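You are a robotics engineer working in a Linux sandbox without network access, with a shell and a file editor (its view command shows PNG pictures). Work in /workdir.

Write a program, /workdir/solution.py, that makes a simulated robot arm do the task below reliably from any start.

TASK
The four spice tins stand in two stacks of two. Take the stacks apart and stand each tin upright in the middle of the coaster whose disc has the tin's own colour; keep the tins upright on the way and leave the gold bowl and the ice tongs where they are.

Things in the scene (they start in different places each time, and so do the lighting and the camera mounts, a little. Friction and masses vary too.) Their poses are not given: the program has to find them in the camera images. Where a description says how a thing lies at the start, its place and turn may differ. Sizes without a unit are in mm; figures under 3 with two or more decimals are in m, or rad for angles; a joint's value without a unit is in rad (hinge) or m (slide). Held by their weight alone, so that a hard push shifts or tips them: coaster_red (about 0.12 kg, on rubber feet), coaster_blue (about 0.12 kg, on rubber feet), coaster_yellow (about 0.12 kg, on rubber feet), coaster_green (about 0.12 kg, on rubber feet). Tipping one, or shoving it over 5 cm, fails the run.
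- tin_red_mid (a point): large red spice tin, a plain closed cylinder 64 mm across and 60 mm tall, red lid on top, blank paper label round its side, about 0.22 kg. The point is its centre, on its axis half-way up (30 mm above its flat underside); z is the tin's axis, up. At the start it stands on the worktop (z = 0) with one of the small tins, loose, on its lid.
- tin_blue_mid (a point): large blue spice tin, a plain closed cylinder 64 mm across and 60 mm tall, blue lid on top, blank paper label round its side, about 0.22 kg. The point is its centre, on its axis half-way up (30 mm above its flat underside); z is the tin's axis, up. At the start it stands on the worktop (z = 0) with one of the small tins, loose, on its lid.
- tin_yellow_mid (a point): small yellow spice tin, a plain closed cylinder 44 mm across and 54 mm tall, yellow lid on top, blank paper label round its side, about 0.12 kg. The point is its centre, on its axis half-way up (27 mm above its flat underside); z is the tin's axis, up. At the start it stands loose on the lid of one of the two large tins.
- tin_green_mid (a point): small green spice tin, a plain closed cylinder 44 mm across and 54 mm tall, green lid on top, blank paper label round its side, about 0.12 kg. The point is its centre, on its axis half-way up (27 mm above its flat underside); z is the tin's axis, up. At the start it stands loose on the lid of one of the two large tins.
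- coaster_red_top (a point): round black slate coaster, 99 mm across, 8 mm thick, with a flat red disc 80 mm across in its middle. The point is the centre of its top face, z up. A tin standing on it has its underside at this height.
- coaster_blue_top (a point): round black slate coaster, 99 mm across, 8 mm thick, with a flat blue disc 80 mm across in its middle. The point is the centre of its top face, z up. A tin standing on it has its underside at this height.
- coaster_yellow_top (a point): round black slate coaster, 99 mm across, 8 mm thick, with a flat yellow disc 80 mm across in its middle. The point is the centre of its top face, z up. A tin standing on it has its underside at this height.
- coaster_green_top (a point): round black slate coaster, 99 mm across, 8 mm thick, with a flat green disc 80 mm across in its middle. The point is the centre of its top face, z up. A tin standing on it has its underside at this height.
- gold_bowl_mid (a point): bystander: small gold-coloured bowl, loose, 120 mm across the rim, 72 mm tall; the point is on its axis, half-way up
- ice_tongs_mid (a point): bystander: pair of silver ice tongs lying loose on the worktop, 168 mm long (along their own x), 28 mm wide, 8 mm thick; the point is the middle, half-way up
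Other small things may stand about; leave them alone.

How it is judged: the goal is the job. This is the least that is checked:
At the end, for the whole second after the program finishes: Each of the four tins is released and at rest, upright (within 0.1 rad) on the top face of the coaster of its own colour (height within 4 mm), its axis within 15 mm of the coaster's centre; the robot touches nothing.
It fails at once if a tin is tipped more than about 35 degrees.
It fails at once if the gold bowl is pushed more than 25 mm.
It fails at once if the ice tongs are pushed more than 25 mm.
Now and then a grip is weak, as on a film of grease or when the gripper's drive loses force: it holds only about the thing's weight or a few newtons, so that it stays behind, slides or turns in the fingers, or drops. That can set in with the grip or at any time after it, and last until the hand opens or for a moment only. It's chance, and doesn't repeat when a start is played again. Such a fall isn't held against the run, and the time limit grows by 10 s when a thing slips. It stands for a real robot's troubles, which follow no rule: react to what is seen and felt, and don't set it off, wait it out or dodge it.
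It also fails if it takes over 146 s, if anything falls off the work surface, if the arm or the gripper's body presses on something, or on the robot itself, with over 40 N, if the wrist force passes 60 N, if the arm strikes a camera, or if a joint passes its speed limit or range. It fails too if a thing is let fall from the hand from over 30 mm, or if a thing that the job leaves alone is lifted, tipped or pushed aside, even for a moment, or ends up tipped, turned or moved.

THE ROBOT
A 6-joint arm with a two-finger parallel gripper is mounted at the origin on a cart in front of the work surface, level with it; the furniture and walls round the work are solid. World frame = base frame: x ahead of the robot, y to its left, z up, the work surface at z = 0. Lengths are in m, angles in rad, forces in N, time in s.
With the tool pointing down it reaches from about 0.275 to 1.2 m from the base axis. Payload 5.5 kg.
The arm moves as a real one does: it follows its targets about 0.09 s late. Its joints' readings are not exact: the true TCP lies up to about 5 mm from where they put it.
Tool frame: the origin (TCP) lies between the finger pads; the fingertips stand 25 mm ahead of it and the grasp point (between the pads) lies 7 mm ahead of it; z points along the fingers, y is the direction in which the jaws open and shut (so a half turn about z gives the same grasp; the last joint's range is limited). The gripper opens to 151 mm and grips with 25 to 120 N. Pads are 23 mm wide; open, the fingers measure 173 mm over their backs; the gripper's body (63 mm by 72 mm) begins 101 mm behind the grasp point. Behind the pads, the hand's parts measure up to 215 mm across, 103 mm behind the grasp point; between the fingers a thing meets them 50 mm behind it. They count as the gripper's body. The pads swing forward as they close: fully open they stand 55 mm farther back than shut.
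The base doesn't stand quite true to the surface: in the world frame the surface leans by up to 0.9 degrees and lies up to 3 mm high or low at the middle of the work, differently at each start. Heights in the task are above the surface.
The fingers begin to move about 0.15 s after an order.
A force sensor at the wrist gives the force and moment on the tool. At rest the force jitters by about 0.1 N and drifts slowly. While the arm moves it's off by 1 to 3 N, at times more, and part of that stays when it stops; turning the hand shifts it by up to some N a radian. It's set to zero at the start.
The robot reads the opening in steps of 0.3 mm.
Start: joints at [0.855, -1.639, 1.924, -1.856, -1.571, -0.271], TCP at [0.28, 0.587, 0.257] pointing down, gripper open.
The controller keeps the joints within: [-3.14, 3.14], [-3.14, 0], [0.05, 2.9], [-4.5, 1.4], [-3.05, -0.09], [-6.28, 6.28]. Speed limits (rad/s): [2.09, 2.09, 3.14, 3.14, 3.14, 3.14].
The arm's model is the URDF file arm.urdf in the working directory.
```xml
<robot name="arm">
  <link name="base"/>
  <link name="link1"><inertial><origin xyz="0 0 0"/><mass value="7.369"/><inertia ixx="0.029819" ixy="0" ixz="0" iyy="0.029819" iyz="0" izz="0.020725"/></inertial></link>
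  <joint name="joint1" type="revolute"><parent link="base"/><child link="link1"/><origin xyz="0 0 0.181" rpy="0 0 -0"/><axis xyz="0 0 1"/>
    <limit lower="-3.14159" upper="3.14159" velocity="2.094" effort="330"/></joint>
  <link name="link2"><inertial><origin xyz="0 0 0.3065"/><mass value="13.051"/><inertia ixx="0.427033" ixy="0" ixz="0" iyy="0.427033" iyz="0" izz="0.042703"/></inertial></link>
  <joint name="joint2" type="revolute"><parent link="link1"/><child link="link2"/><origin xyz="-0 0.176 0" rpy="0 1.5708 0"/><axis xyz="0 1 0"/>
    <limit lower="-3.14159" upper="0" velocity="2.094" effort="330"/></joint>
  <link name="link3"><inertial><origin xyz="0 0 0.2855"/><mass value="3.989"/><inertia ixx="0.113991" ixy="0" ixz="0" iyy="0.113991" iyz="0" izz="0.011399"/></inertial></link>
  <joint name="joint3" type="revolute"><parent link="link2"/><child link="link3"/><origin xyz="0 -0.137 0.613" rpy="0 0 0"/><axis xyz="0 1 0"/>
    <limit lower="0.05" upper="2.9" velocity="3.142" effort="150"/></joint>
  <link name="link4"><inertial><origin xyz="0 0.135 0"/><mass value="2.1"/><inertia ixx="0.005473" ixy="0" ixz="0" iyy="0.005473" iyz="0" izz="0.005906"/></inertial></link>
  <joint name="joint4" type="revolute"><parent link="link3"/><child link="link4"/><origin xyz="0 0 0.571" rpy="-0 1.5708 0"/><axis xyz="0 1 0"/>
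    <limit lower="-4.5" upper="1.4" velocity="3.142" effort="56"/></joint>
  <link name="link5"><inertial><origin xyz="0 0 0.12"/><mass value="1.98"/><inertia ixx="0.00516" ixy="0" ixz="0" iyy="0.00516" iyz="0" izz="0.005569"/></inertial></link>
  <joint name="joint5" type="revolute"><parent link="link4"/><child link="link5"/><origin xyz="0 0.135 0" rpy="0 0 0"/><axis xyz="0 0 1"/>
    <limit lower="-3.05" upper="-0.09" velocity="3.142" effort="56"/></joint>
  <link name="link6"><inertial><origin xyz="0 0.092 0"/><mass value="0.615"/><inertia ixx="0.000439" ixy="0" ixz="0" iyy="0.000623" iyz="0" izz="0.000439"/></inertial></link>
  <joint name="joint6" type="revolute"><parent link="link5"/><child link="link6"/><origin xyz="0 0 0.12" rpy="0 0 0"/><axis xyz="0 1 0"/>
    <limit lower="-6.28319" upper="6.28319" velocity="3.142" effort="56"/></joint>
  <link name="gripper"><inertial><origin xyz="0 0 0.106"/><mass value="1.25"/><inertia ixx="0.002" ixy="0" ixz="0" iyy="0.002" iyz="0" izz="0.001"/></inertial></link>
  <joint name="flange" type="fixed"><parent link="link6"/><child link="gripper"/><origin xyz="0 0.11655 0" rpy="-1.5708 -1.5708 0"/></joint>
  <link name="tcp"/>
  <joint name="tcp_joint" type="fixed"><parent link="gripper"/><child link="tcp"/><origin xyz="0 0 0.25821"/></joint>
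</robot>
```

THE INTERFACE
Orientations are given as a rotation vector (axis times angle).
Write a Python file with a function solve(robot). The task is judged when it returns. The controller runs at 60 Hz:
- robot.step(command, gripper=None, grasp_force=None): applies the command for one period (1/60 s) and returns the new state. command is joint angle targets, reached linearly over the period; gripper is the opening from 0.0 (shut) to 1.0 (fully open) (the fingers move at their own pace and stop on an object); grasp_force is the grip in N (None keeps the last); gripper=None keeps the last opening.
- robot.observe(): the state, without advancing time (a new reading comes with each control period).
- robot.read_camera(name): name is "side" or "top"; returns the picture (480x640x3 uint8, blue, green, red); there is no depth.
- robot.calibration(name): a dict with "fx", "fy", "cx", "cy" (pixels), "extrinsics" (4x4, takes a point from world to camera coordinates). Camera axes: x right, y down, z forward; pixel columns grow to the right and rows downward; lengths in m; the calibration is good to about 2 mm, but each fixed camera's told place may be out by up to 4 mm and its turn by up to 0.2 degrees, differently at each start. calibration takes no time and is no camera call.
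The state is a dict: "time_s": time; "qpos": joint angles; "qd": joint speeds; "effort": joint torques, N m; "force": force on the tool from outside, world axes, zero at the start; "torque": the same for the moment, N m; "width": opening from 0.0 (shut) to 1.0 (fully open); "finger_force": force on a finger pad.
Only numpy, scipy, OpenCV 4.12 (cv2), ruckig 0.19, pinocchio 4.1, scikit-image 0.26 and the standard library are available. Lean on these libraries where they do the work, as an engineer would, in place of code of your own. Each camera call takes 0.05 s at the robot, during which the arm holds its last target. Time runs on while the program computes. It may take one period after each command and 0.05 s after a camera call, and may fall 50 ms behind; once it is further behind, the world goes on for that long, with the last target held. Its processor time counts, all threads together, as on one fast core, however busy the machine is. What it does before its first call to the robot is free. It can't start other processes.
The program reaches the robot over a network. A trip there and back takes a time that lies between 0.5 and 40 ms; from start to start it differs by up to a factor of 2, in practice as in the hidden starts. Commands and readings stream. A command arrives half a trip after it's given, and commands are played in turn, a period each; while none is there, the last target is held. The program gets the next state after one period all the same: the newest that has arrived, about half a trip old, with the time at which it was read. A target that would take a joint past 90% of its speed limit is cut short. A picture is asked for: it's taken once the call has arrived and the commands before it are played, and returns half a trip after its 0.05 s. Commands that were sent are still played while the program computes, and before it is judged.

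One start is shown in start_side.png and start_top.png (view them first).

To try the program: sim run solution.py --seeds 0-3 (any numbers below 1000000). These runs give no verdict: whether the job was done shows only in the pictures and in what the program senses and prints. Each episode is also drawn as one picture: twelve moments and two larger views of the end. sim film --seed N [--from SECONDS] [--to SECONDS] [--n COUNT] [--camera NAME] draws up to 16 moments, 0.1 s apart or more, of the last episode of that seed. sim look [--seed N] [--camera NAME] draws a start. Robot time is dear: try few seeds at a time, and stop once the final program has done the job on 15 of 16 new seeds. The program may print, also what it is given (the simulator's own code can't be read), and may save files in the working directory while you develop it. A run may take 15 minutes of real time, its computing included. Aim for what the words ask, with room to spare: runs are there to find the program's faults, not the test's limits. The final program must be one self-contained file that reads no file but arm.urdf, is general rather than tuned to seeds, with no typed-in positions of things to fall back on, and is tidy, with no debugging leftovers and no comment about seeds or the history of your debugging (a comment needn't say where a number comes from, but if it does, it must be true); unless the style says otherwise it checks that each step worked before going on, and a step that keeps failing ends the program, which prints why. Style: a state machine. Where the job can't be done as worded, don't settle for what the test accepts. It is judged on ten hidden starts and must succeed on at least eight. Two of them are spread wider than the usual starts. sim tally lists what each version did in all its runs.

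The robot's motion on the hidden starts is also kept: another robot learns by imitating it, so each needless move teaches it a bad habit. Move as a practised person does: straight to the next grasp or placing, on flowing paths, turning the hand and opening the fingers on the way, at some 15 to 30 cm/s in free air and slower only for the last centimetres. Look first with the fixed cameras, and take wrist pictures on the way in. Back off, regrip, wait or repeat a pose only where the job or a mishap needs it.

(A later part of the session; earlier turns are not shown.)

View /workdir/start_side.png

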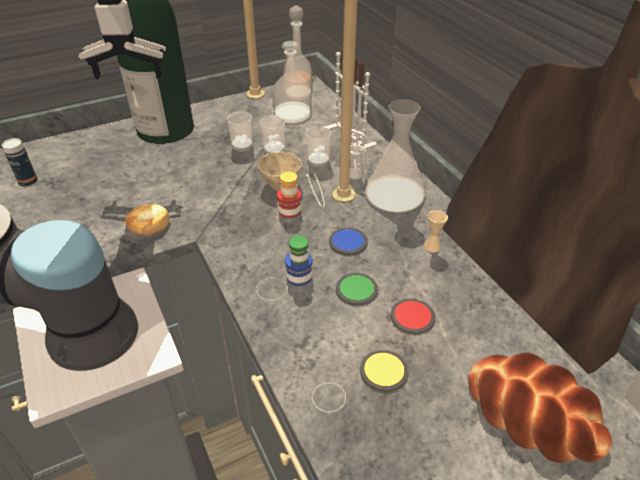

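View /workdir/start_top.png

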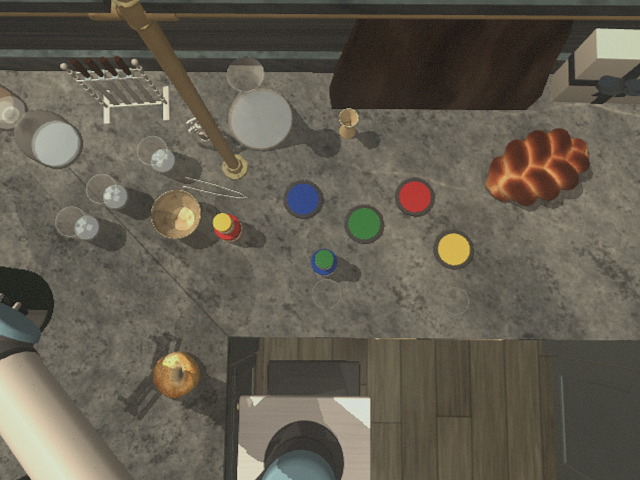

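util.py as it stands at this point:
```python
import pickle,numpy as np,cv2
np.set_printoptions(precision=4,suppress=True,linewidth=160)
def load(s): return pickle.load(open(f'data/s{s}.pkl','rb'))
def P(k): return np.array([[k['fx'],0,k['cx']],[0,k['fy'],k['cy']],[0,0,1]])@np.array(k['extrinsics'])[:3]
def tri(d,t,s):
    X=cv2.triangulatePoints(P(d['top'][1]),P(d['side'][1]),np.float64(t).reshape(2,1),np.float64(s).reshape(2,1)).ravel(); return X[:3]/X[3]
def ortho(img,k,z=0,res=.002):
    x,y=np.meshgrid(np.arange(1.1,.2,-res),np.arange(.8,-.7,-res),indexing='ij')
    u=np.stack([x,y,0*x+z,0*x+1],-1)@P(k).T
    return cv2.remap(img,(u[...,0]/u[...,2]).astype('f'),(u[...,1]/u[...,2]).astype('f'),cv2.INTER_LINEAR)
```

```bash
cd /workdir; cat > part1.py <<'E'
"""Unstack four spice tins and stand each on the coaster of its own colour.

The two fixed cameras find the tins, the coasters and whatever stands in the way. Each
move is the shortest of a family of arches that keeps a model of the hand clear of those
things. A state machine (class Job) runs the moves and checks them by touch and sight.

A hand pose is (x, y, z, yaw, lean): the TCP, the turn about the vertical and the lean
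about the jaw axis. The jaw axis stays level, so a leaning hand still holds a tin upright.
"""
from collections import Counter, deque
from dataclasses import dataclass
from enum import Enum, auto
from itertools import product

import cv2
import numpy as np
import pinocchio as pin
from ruckig import InputParameter, Ruckig, Trajectory
from scipy.interpolate import BSpline
from scipy.optimize import least_squares
from scipy.spatial.transform import Rotation

cv2.setNumThreads(1)

PERIOD = 1 / 60
UP = np.array([0.0, 0.0, 1.0])

# Things: (radius, height) in metres.
LARGE, SMALL = (0.032, 0.060), (0.022, 0.054)
TIN_SIZES = {"red": LARGE, "blue": LARGE, "yellow": SMALL, "green": SMALL}
LABEL = (0.09, 0.45)  # the paper label's edges, as shares of a tin's height
COASTER_RADIUS, COASTER_HEIGHT, DISC_RADIUS = 0.0495, 0.008, 0.040
BOWL_RADIUS, BOWL_HEIGHT = 0.060, 0.072

# Colours after white balance: (hue, hue tolerance, least and greatest saturation).
COLOURS = {
    "red": (-3, 12, 0.38, 1.0),
    "blue": (224, 18, 0.35, 1.0),
    "yellow": (48, 22, 0.44, 1.0),
    "green": (125, 30, 0.25, 1.0),
    "gold": (40, 20, 0.15, 0.44),
}

# The plan-view grid on which the pictures are searched: rows run along y, columns along x.
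CELL = 0.004
GRID_ORIGIN = np.array([0.2, -0.7])
GRID_SIZE = (200, 350)


class Failure(Exception):
    """The job can't go on."""


# ---------------------------------------------------------------------------- seeing

@dataclass
class Tin:
    colour: str
    radius: float
    height: float
    base: np.ndarray  # centre of the underside
    placed: bool = False

    def column(self):
        """The tin as an obstacle: (x, y, radius, top)."""
        return (*self.base[:2], self.radius, self.base[2] + self.height)

    def covers(self, other):
        return (self.base[2] > other.base[2] + other.height / 2
                and np.linalg.norm(self.base[:2] - other.base[:2]) < self.radius + other.radius)


class Camera:
    def __init__(self, calibration):
        c = calibration
        extrinsics = np.array(c["extrinsics"])
        lens = np.array([[c["fx"], 0, c["cx"]], [0, c["fy"], c["cy"]], [0, 0, 1]])
        self.matrix = lens @ extrinsics[:3, :3]
        self.centre = np.linalg.inv(extrinsics)[:3, 3]

    def project(self, points):
        pixels = (points - self.centre) @ self.matrix.T
        return pixels[..., :2] / pixels[..., 2:]

    def rays(self, u, v):
        rays = np.column_stack([u, v, np.ones(len(u))]) @ np.linalg.inv(self.matrix).T
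        return rays / np.linalg.norm(rays, axis=1, keepdims=True)

    def plan_view(self, image, z):
        """The image laid out on the grid, as if all it shows were at height z."""
        cell_to_ray = np.column_stack(
            [[CELL, 0, 0], [0, CELL, 0], np.append(GRID_ORIGIN, z) - self.centre])
        return cv2.warpPerspective(image.astype(np.float32), self.matrix @ cell_to_ray, GRID_SIZE,
                                   flags=cv2.INTER_LINEAR | cv2.WARP_INVERSE_MAP)


class View:
    """One picture, white-balanced on the grey worktop and split into colour masks."""

    def __init__(self, camera, picture):
        self.camera = camera
        sample = picture[::8, ::8].reshape(-1, 3) + 1.0
        grey = sample[(sample.min(axis=1) > 0.75 * sample.max(axis=1)) & (sample[:, 1] > 70)]
        tint = np.median(grey / grey.mean(axis=1, keepdims=True), axis=0)
        balanced = cv2.transform(picture.astype(np.float32), np.diag(1 / (255 * tint)))
        hue, self.saturation, self.value = cv2.split(cv2.cvtColor(balanced, cv2.COLOR_BGR2HSV))
        hue[hue > 300] -= 360
        self.masks = {
            name: ((np.abs(hue - middle) < spread) & (self.value > 0.1)
                   & (self.saturation > least) & (self.saturation <= most))
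            for name, (middle, spread, least, most) in COLOURS.items()}


class Patch:
    """The pixels round a point in one view, to be compared with a drawing of what is there."""

    EDGE = 0.004  # width of a drawn edge

    def __init__(self, view, colour, point, reach):
        corners = view.camera.project(point + reach * np.array(list(product((-1, 1), repeat=3))))
        size = view.value.shape[::-1]
        (u0, v0), (u1, v1) = np.clip([corners.min(axis=0), corners.max(axis=0)], 0, size).astype(int)
        v, u = np.mgrid[v0:v1, u0:u1].reshape(2, -1)
        self.eye = view.camera.centre
        self.rays = view.camera.rays(u, v)
        self.seen = view.masks[colour][v, u]
        # A thing of another colour may stand in front, so its pixels say little.
        others = np.any([mask[v, u] for mask in view.masks.values()], axis=0) & ~self.seen
        self.weight = np.where(others, 0.4, 1.0)
        self.slope = self.rays[:, :2].T / self.rays[:, 2]

    def cylinder(self, base, radius, low, high):
        """How much of each pixel is covered by an upright cylinder between two heights."""
        dx, dy, dz = base - self.eye
        sx, sy = self.slope
        nearest = np.clip((sx * dx + sy * dy) / (sx * sx + sy * sy + 1e-12), dz + low, dz + high)
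        miss = np.sqrt((sx * nearest - dx) ** 2 + (sy * nearest - dy) ** 2)
        return np.clip(0.5 + (radius - miss) / self.EDGE, 0, 1)

    def disc(self, centre):
        return self.cylinder(centre, DISC_RADIUS, 0, 0)

    def tin(self, tin, base, background):
        """The tin's coloured parts, painted from the bottom up over the background."""
        edges = tin.height * np.array([0, *LABEL, 1])
        drawing = background
        for low, high, paint in zip(edges, edges[1:], (1, 0, 1)):
            drawing = drawing + (paint - drawing) * self.cylinder(base, tin.radius, low, high)
        return drawing

    def mismatch(self, drawing):
        return self.weight * (drawing - self.seen)


def refine(mismatch, guess):
    """The parameters near the guess that make a drawing match the pictures best."""
    return guess + 0.003 * least_squares(lambda step: mismatch(guess + 0.003 * step),
                                         np.zeros(len(guess)), ftol=1e-3, max_nfev=15).x


def best_disc(plan, radius, rim=0.008):
    """Where a plan view looks most like a filled disc in an empty rim, and how much (up to 1)."""
    cells = int((radius + rim) / CELL) + 1
    distance = CELL * np.hypot(*np.mgrid[-cells:cells + 1, -cells:cells + 1])
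    disc, ring = distance <= radius, (distance > radius) & (distance <= radius + rim)
    score = cv2.filter2D(plan, -1, disc / disc.sum() - 0.7 * ring / ring.sum())
    _, best, _, cell = cv2.minMaxLoc(score)
    return GRID_ORIGIN + CELL * np.array(cell), best


def erase(plan, centre, radius):
    cell = np.rint((np.array(centre[:2]) - GRID_ORIGIN) / CELL).astype(int)
    cv2.circle(plan, cell.tolist(), round(radius / CELL), 0, -1)


class Scene:
    """What stands where. Obstacles are upright columns: (x, y, radius, top)."""

    def __init__(self, views):
        self.coasters = self.find_coasters(views)
        self.tins = self.find_stacks(views)
        self.surface = self.fit_surface()
        self.bystanders = [self.find_bowl(views[0]), *self.find_poles(views)]
        self.bystanders += self.find_clutter(views)

    def obstacles(self, without=None):
        return np.array(self.bystanders
                        + [(x, y, COASTER_RADIUS, z) for x, y, z in self.coasters.values()]
                        + [tin.column() for tin in self.tins if tin is not without])

    def surface_at(self, point):
        return self.surface @ (point[0], point[1], 1)

    @staticmethod
    def find_coasters(views):
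        """Find the coasters, and shift the cameras' told places until they agree about them."""
        top, side = views
        guesses, gaps = {}, []
        for colour in TIN_SIZES:
            xy, score = best_disc(top.camera.plan_view(top.masks[colour], COASTER_HEIGHT), DISC_RADIUS)
            if score < 0.55:
                raise Failure(f"the {colour} coaster is not to be seen")
            guesses[colour] = np.append(xy, COASTER_HEIGHT)
            from_top, from_side = (
                refine(lambda at: patch.mismatch(patch.disc(np.append(at, COASTER_HEIGHT))), xy)
                for patch in (Patch(view, colour, guesses[colour], 0.05) for view in views))
            gaps.append(from_side - from_top)
        gap = np.median(gaps, axis=0)
        top.camera.centre[:2] += 0.35 * gap
        side.camera.centre[:2] -= 0.65 * gap
        coasters = {}
        for colour, guess in guesses.items():
            patches = [Patch(view, colour, guess, 0.05) for view in views]
            coasters[colour] = refine(
                lambda at: np.concatenate([p.mismatch(p.disc(at)) for p in patches]), guess)
        return coasters

    def fit_tin(self, views, tin, guess):
        """The tin's base near the guess, and for each view the share of it that shows there."""
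        patches = [Patch(view, tin.colour, guess + UP * tin.height / 2, tin.radius + 0.014)
                   for view in views]
        discs = [patch.disc(self.coasters[tin.colour]) for patch in patches]
        base = refine(lambda at: np.concatenate(
            [patch.mismatch(patch.tin(tin, at, disc)) for patch, disc in zip(patches, discs)]), guess)
        shares = []
        for patch, disc in zip(patches, discs):
            drawing = patch.tin(tin, base, disc)
            telling = np.abs(drawing - disc) > 0.8
            shares.append(np.sum(telling & (patch.seen == (drawing > 0.5))) / max(telling.sum(), 60))
        return base, np.array(shares)

    def find_stacks(self, views):
        top, side = views
        tins = {colour: Tin(colour, *size, None) for colour, size in TIN_SIZES.items()}
        lid_height = LARGE[1] + SMALL[1]
        for colour in ("yellow", "green"):
            above, aslant = (view.camera.plan_view(view.masks[colour], lid_height) for view in views)
            large_lids = top.camera.plan_view(top.masks["red"] | top.masks["blue"], lid_height)
            near_large = cv2.dilate(large_lids, np.ones((15, 15)))
            xy, _ = best_disc(above * (1 + aslant + near_large) / 3, SMALL[0])
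            tins[colour].base, shares = self.fit_tin(views, tins[colour], np.append(xy, LARGE[1]))
            if shares[0] < 0.5:
                raise Failure(f"the {colour} tin is not to be seen")
        for colour in ("red", "blue"):
            lid = max((tins["yellow"].base, tins["green"].base),
                      key=lambda at: (patch := Patch(top, colour, at, 0.05)).seen
                      @ patch.cylinder(at, LARGE[0], 0, 0))
            tins[colour].base, shares = self.fit_tin(views, tins[colour], lid - UP * LARGE[1])
            if shares.max() < 0.3:
                raise Failure(f"the {colour} tin is not to be seen")
        return list(tins.values())

    def fit_surface(self):
        """The worktop's plane z = a x + b y + c; the coasters and tins are then seated on it."""
        points = [*self.coasters.values(), *(tin.base for tin in self.tins)]
        above = [COASTER_HEIGHT] * len(self.coasters) + [
            LARGE[1] if any(tin.covers(other) for other in self.tins) else 0 for tin in self.tins]
        x, y, z = np.transpose(points)
        plane = least_squares(lambda p: np.append(p[0] * x + p[1] * y + p[2] + above - z, 0.05 * p[:2]),
                              np.zeros(3), loss="soft_l1", f_scale=0.0007, gtol=1e-12).x
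        for point, height in zip(points, above):
            point[2] = plane @ (point[0], point[1], 1) + height
        return plane

    @staticmethod
    def find_bowl(top):
        xy, score = best_disc(top.camera.plan_view(top.masks["gold"], BOWL_HEIGHT), BOWL_RADIUS)
        if score < 0.35:
            raise Failure("the gold bowl is not to be seen")
        return (*xy, BOWL_RADIUS, BOWL_HEIGHT)

    @staticmethod
    def find_poles(views):
        """Brass uprights: places that both cameras see as gold at every height."""
        votes = np.mean([view.camera.plan_view(view.masks["gold"] | view.masks["yellow"], z)
                         for view in views for z in np.linspace(0.1, 0.35, 6)], axis=0)
        _, _, stats, cells = cv2.connectedComponentsWithStats((votes > 0.8).astype(np.uint8))
        return [(*(GRID_ORIGIN + CELL * cell), CELL * (np.sqrt(area / np.pi) + 0.5), 1.0)
                for area, cell in zip(stats[1:, cv2.CC_STAT_AREA], cells[1:]) if area > 8]

    def find_clutter(self, views):
        """Other things: footprints that both cameras see as paler or more coloured than the worktop."""
        footprints = np.ones(GRID_SIZE[::-1], np.uint8)
        for view in views:
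            value = view.camera.plan_view(view.value, 0.01)
            worktop = cv2.medianBlur(cv2.convertScaleAbs(value, alpha=200), 81) / 200
            footprints &= ((cv2.blur(value, (3, 3)) > 1.15 * worktop)
                           | (view.camera.plan_view(view.saturation, 0.01) > 0.2))
        for x, y, radius, _ in self.obstacles():
            erase(footprints, (x, y), radius + 0.02)
        depth = CELL * cv2.distanceTransform(footprints, cv2.DIST_L2, 5)
        columns = []
        while depth.max() > 0.015:
            _, radius, _, cell = cv2.minMaxLoc(depth)
            xy = GRID_ORIGIN + CELL * np.array(cell)
            # Glass hardly shows above its foot: assume it widens and is twice as tall as wide.
            columns.append((*xy, radius + 0.008, max(4 * radius, 0.11)))
            erase(depth, xy, radius + CELL)
        return columns
E
cat > tvis.py <<'E'
from util import *
import time,sys
from part1 import *
ims=[];dz=[]
class S2(Scene):
    def fit_surface(self):
        pts=[*self.coasters.values(), *(t.base for t in self.tins)];z=np.array(pts)[:,2].copy()
        p=super().fit_surface();dz.append(1000*(z-np.array(pts)[:,2]));return p
for s in range(60):
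    d=load(s);t=time.process_time()
    V=[View(Camera(d[c][1]),d[c][0]) for c in ('top','side')]
    try: sc=S2(V)
    except Failure as e: print(s,e);continue
    t=time.process_time()-t
    off=[np.linalg.norm(a.base[:2]-b.base[:2])*1000 for a in sc.tins for b in sc.tins if a.covers(b)]
    print(s,'%.2f'%t,dz[-1].round(1),np.degrees(sc.surface[:2]).round(2),np.round(off,1),np.array([b[:3] for b in sc.bystanders if b[3]==1]).ravel(),len(sc.bystanders),((V[0].camera.centre-Camera(d['top'][1]).centre)[:2]/.35*1000).round(1))
    im=d['top'][0].copy();a=np.linspace(0,6.29,40)
    for i,(x,y,r,h) in enumerate(sc.obstacles()):
        z=0 if 0<i<len(sc.bystanders) else h
        cv2.polylines(im,[np.int32(16*V[0].camera.project(np.c_[x+r*np.cos(a),y+r*np.sin(a),0*a+z]))],False,(255,0,255) if z==0 else (255,255,0),1,cv2.LINE_AA,4)
    ims.append(cv2.putText(im[80:340,50:530].copy(),str(s),(5,250),0,.8,(255,255,255),2))
print(np.mean(dz,0),np.std(dz,0))
ims+=[ims[0]*0]*64
for k in (0,1):cv2.imwrite('ab'[k]+'.png',np.vstack([np.hstack(ims[i:i+4]) for i in range(32*k,32*k+32,4)]))
E
OMP_NUM_THREADS=1 OPENBLAS_NUM_THREADS=1 python3 tvis.py
```

View /workdir/a.png

View /workdir/b.png

```text
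0 0.16 [ 0.2 -1.3 -0.1 -0.1 -0.9  0.8  0.1  0.6] [-0.69  0.45] [2.2 3.6] [ 0.9    -0.4     0.0118  0.9298 -0.3942  0.0095  0.7278  0.1902  0.026 ] 38 [-5.2  2.3]
1 0.14 [ 0.7 -1.3 -0.1 -0.9  0.3  0.5  0.8 -0.7] [-0.58  0.17] [2.5 1.6] [0.6312 0.0419 0.0107 0.7272 0.1922 0.0261] 38 [ 4.6 -7.3]
2 0.14 [-0.3 -0.3  0.7 -0.6 -0.8 -0.   0.6  1.1] [0.19 0.88] [2.4 4.1] [0.6512 0.0676 0.0176 0.7236 0.188  0.0253] 47 [-1.2  4.1]
3 0.12 [-1.1  0.  -0.3  0.1  1.7 -0.3  0.3  0.2] [0.24 0.24] [3.2 2.5] [ 0.8855 -0.404   0.0101  0.6233  0.0153  0.0131  0.7233  0.1881  0.0261] 51 [-0.1 -1.4]
4 0.12 [-1.1  0.7 -1.  -0.   0.4  0.6  0.3 -0.4] [-0.65  0.37] [4.1 2.1] [ 0.5904 -0.0294  0.0139  0.7217  0.1898  0.0255] 50 [3.9 0.7]
5 0.13 [ 0.5  0.4 -0.4 -0.9  3.8 -1.1  2.6 -1.3] [0.46 0.79] [2.1 4.2] [0.7197 0.1838 0.0236] 52 [-0.2  0.4]
6 0.13 [-0.  -0.1 -0.1  0.1  1.4 -1.1  2.3 -3.7] [-0.64  0.17] [6.7 3.8] [ 0.9396 -0.3752  0.0091  0.7332  0.1949  0.0263] 35 [3.7 6.8]
7 0.13 [-0.3 -1.4 -0.2  0.2  1.8 -0.4  0.7  0.1] [-0.1   0.95] [0.7 1.9] [ 0.9216 -0.3894  0.0121  0.7238  0.1903  0.0248] 42 [-4.6  1.1]
8 0.12 [ 0.   0.1 -0.7 -0.5 -0.2  1.8 -0.2  1.2] [-0.49 -0.05] [0.7 2.5] [0.7255 0.1882 0.0236] 43 [ 2.1 -3.9]
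9 0.12 [-0.3 -1.7  1.6 -0.7 -0.1 -0.   0.3  1.3] [-0.41  0.07] [4.8 0.6] [0.7273 0.1925 0.0242] 43 [-8.8  2.9]
10 0.14 [ 0.1  0.4 -0.4 -0.7 -0.4 -0.9  2.5  2. ] [-0.34  0.44] [7.5 2.4] [0.7267 0.1895 0.0253] 36 [-5.3  2.4]
11 0.13 [ 0.2  0.1 -0.5 -0.8  1.4  0.   0.1 -0.1] [-0.3   0.63] [4.1 1.9] [ 0.8856 -0.4104  0.0091  0.7261  0.1891  0.0251] 47 [-5.1  2.1]
12 0.13 [ 0.1 -0.6  0.3 -0.7  0.9 -3.3  0.1  1.1] [-0.06  0.58] [2.2 8.3] [ 0.8951 -0.4057  0.0128  0.9326 -0.3891  0.0104  0.7262  0.1892  0.0248] 60 [-5.1  2.5]
13 0.13 [-0.3  1.1 -0.4 -0.6  3.7 -0.4  2.6 -1. ] [-0.23  0.2 ] [4.  6.5] [ 0.8606 -0.4236  0.0118  0.869  -0.3937  0.0098  0.9175 -0.3875  0.0184  0.7277  0.1905  0.0265] 45 [-5.2  2.1]
14 0.13 [-0.4 -0.8 -0.1  0.3  0.  -0.6  1.   0.6] [-0.32  0.54] [1.5 1.5] [0.7277 0.1906 0.025 ] 40 [-5.5  2.6]
15 0.13 [ 0.2 -0.2 -0.6  0.2  1.3 -0.3  0.9 -2. ] [-0.23  0.53] [4.2 2.5] [0.7255 0.1886 0.0246] 43 [-5.3  1.9]
16 0.13 [ 0.   0.  -0.1 -0.8  0.9 -2.   0.4  0.3] [-0.44  0.54] [2.1 4.2] [0.727  0.1896 0.0246] 58 [-5.   2.3]
17 0.13 [ 0.2  0.1 -0.9 -0.2  0.1  0.4 -0.8  0.6] [-0.53  0.65] [3.5 3.2] [0.6285 0.0208 0.0262 0.726  0.1884 0.025 ] 26 [-5.1  2.1]
18 0.14 [-0.9  0.6  0.1 -1.5  0.3  0.1  1.  -0.4] [0.01 0.64] [4.3 2.6] [0.7252 0.1879 0.0252] 46 [-5.1  1.9]
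19 0.13 [-0.4 -0.2  0.4 -0.5  1.9 -2.4  1.3 -0. ] [-0.38  0.5 ] [4.5 1.9] [0.7272 0.19   0.0258] 52 [-5.3  2.4]
20 0.13 [-0.3 -0.4  0.2 -0.9  2.8  0.2  0.9 -0.5] [-0.2   0.47] [1. 3.] [ 0.8528 -0.4176  0.0107  0.8938 -0.3998  0.0165  0.9176 -0.3878  0.0128  0.7248  0.1865  0.026 ] 49 [-5.3  1.7]
21 0.14 [-0.9 -0.  -0.1  0.1 -1.3  1.6  0.5  0.2] [-0.69  0.6 ] [4.3 2.5] [ 0.5835 -0.0535  0.0135  0.7258  0.1878  0.0259] 33 [-5.1  2.1]
22 0.13 [ 0.4 -0.4 -0.4  0.1  0.6 -0.1  0.7 -3.2] [-0.21  0.41] [3.5 0.8] [0.7258 0.1885 0.0256] 45 [-5.5  2.2]
23 0.12 [ 0.5 -0.6 -0.8 -0.4 -0.3  1.7  1.4 -0.1] [0.   0.51] [1.7 0.5] [0.6505 0.0605 0.0283 0.7267 0.1893 0.0251] 62 [-5.3  2. ]
24 0.12 [-0.5 -0.2 -0.3 -0.2  3.  -0.9  1.9  0.3] [-0.2   0.42] [2.1 2.7] [0.728  0.1904 0.0249] 53 [-5.1  2.7]
25 0.13 [-0.8  0.2  0.2 -0.9  0.3  0.8 -0.7  0.6] [-0.08  0.7 ] [2.1 2.9] [0.7266 0.1896 0.0249] 30 [-5.2  2.3]
26 0.14 [ 0.9 -0.6 -0.8 -0.4 -0.7  0.4  0.5  0.7] [0.06 0.57] [2.9 3.8] [ 0.9042 -0.3962  0.03    0.8542 -0.4147  0.0088  0.9247 -0.2118  0.0116  0.7273  0.1908  0.0261] 43 [-5.   2.4]
27 0.13 [-0.4 -0.8 -0.   0.1  2.  -1.3  0.9  0.2] [-0.06  0.59] [3.1 0.2] [0.7263 0.1891 0.0251] 54 [-5.2  2.1]
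28 0.13 [ 0.3 -0.2 -1.9 -0.5 -1.2  1.6  0.4  1.5] [-0.66  0.4 ] [4.2 3.1] [ 0.9056 -0.3993  0.0236  0.8782 -0.3804  0.0088  0.7275  0.19    0.0257] 53 [-5.3  2.4]
29 0.14 [-0.6  0.2  0.1 -0.7  1.6 -1.8  0.5  0.2] [-0.16  0.52] [5.6 1.3] [ 0.908  -0.394   0.0098  0.6209  0.0053  0.0277  0.7262  0.1891  0.0256] 47 [-5.2  2. ]
30 0.12 [-0.1 -0.8 -0.1  0.1  0.   0.7 -0.8  1.2] [-0.33  0.56] [2. 1.] [ 0.9149 -0.3957  0.0104  0.9422 -0.3858  0.0095  0.7266  0.1887  0.025 ] 54 [-5.4  2.3]
31 0.12 [ 0.6 -0.  -1.1 -0.3  0.7 -1.2 -0.   1.4] [-0.64  0.47] [2.5 1.1] [0.7273 0.1897 0.0242] 38 [-5.2  2.9]
32 0.13 [-0.8  0.7 -0.  -0.5  1.1 -1.6  0.1  0.5] [-0.08  0.61] [1.7 1.3] [ 0.9014 -0.4002  0.0128  0.9216 -0.3972  0.0091  0.8767 -0.3869  0.0095  0.726   0.1888  0.0241] 55 [-5.   2.1]
33 0.13 [-0.5 -0.2  0.4 -0.8  1.  -0.1  1.  -0.3] [-0.28  0.67] [0.1 4. ] [ 0.9032 -0.5308  0.0091  0.8946 -0.3979  0.0392  0.9243 -0.2143  0.0098  0.9197 -0.1923  0.0107  0.7275  0.1906  0.0261] 55 [-5.5  2.3]
34 0.13 [ 0.1  0.4 -1.1 -0.4  0.5  1.5  0.2 -2.2] [-0.36  0.5 ] [1.8 3.5] [ 0.6075 -0.0224  0.0159  0.6378  0.0409  0.0101  0.7266  0.1894  0.026 ] 34 [-5.2  2.1]
35 0.13 [ 0.1 -0.1 -0.6 -1.1  1.8 -2.2  1.3  0.8] [-0.21  0.55] [3.6 1. ] [ 0.48   -0.108   0.0101  0.7266  0.1896  0.0246] 40 [-5.2  2.4]
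36 0.13 [ 0.3 -0.3 -0.1 -0.6 -0.2  0.2 -0.2  2.2] [-0.34  0.51] [4.1 1.4] [0.7263 0.1891 0.0245] 31 [-5.5  1.8]
37 0.13 [-0.2  0.1 -0.8  0.2  1.9 -1.8  0.   0.5] [-0.45  0.5 ] [3.6 2.8] [0.726  0.189  0.0245] 48 [-5.2  2.6]
38 0.13 [-1.  -0.  -0.2 -0.5 -0.2  2.2  0.1  2.6] [-0.43  0.59] [2.8 0.3] [0.7265 0.1895 0.0258] 43 [-5.   2.4]
39 0.12 [-0.3 -1.1 -0.3  0.7  0.4 -0.7  0.3  0.8] [-0.54  0.69] [1.6 1.9] [0.7249 0.1875 0.0255] 46 [-5.   2.1]
40 0.13 [ 0.7 -0.4 -0.2 -0.3 -2.8  0.   0.4  1.4] [-0.38  0.54] [5.7 4.6] [ 0.9022 -0.4044  0.0088  0.9511 -0.3778  0.0088  0.6235  0.0205  0.015   0.726   0.1888  0.0258] 46 [-5.2  2.5]
41 0.12 [-0.8  0.6 -0.8 -1.9  0.3  0.9  0.1  0.4] [-0.07  0.65] [0.8 1.2] [0.7267 0.1894 0.0253] 28 [-5.3  2.7]
42 0.13 [ 0.4  0.1 -0.5 -0.4 -1.8 -0.4  1.9  1.9] [-0.39  0.42] [2.  5.4] [0.728  0.1912 0.026 ] 35 [-5.6  2.5]
43 0.13 [-0.6 -0.  -0.6  0.8  0.2  1.3 -0.1 -0.3] [-0.11  0.53] [0.6 0.6] [0.7262 0.189  0.025 ] 50 [-5.6  2. ]
44 0.13 [-1.1 -0.3  0.3  0.1 -2.3  0.9  0.3  0.5] [-0.42  0.5 ] [4.  4.6] [0.7281 0.1906 0.0267] 52 [-5.5  2.5]
45 0.13 [-0.9  0.1 -0.4 -0.   0.1  0.8 -0.5  1.2] [-0.33  0.58] [3.1 3.1] [0.7261 0.1888 0.0256] 46 [-5.2  2.1]
46 0.13 [-0.8 -0.4 -0.4  0.3  2.3 -0.3 -0.1  1.1] [-0.11  0.62] [1.1 3.5] [0.7258 0.1884 0.0241] 57 [-5.3  2.5]
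47 0.13 [-0.1 -0.7  0.4 -0.3 -1.1 -0.1  0.8  2.7] [-0.04  0.45] [3.9 2.8] [ 0.8535 -0.4132  0.0137  0.9082 -0.3958  0.0304  0.9232 -0.2     0.0091  0.7259  0.1887  0.0258] 45 [-5.2  2.4]
48 0.13 [ 0.3  0.3 -0.7 -0.4  0.4  0.7  0.1 -1.3] [-0.2   0.68] [2.9 2.5] [0.7271 0.1895 0.025 ] 41 [-5.5  2.3]
49 0.12 [-0.2 -0.4 -0.1 -0.8 -1.2  2.   0.5  3.5] [0.15 0.42] [2.7 1.3] [ 0.9016 -0.4054  0.0274  0.7262  0.1895  0.0235] 43 [-5.2  2.5]
50 0.12 [-0.8 -0.2 -0.1  0.1 -0.1  1.1 -0.5  2.1] [-0.44  0.49] [4.2 3.8] [0.7258 0.1891 0.0253] 49 [-5.3  2.2]
51 0.13 [-0.8  0.1 -0.4 -1.1  2.1 -0.1  0.1  2.2] [-0.29  0.6 ] [0.5 2.7] [0.7261 0.1893 0.0248] 56 [-5.3  2.5]
52 0.13 [ 0.2  0.2 -0.4 -0.5  1.1 -0.7 -0.3  1.1] [-0.42  0.57] [2.6 1.6] [ 0.87   -0.4256  0.0091  0.9074 -0.397   0.0219  0.9216 -0.3772  0.0091  0.6043 -0.0194  0.021   0.6562  0.0725  0.0258  0.7269  0.1895  0.0258] 52 [-5.2  2.5]
53 0.12 [ 0.3 -0.1 -0.5 -0.2  1.  -0.2  0.5 -0.4] [-0.33  0.45] [0.9 1.4] [0.7279 0.1906 0.0266] 49 [-5.1  2.3]
54 0.11 [-1.4 -1.3 -0.9  0.6  1.   0.1  0.   2.2] [-0.26  0.55] [0.5 1.2] [0.727  0.1898 0.0245] 30 [-5.4  2.8]
55 0.13 [-0.8  0.1 -0.4  0.5 -0.3 -0.1  0.3  0.6] [-0.08  0.6 ] [1.5 3.7] [0.7273 0.1897 0.0236] 33 [-5.2  2.5]
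56 0.12 [ 0.1 -1.3  0.2 -1.6  0.1  0.2 -0.1  2.2] [-0.31  0.52] [3.  3.5] [ 0.9004 -0.4005  0.0265  0.934  -0.213   0.0098  0.7275  0.1902  0.0252] 50 [-5.4  2.4]
57 0.13 [-0.2  0.1 -0.8  0.1 -0.2 -0.5  0.6  1.5] [-0.28  0.5 ] [4.2 1.3] [ 0.8617 -0.4317  0.0104  0.9107 -0.3932  0.0333  0.9124 -0.2067  0.0088  0.9447 -0.1898  0.0131  0.922  -0.1932  0.0091  0.7267  0.1896  0.0247] 50 [-5.3  2.5]
58 0.13 [-0.2 -0.3 -0.7  0.4  0.6 -0.7  0.6  0.1] [-0.28  0.7 ] [1.6 1.3] [ 0.8918 -0.4061  0.0118  0.9187 -0.3879  0.0165  0.7258  0.1885  0.0255] 42 [-5.   2.2]
59 0.12 [-1.   0.1 -0.7  0.2  1.7 -1.   0.5  0.4] [-0.67  0.66] [4.4 2.6] [ 0.8914 -0.4029  0.0123  0.9291 -0.3897  0.0118  0.727   0.1897  0.0242] 39 [-5.6  2.5]
[-0.2325 -0.2016 -0.3005 -0.3355  0.5435 -0.0876  0.5178  0.4984] [0.5321 0.5633 0.5142 0.551  1.3111 1.1224 0.7751 1.3291]
```

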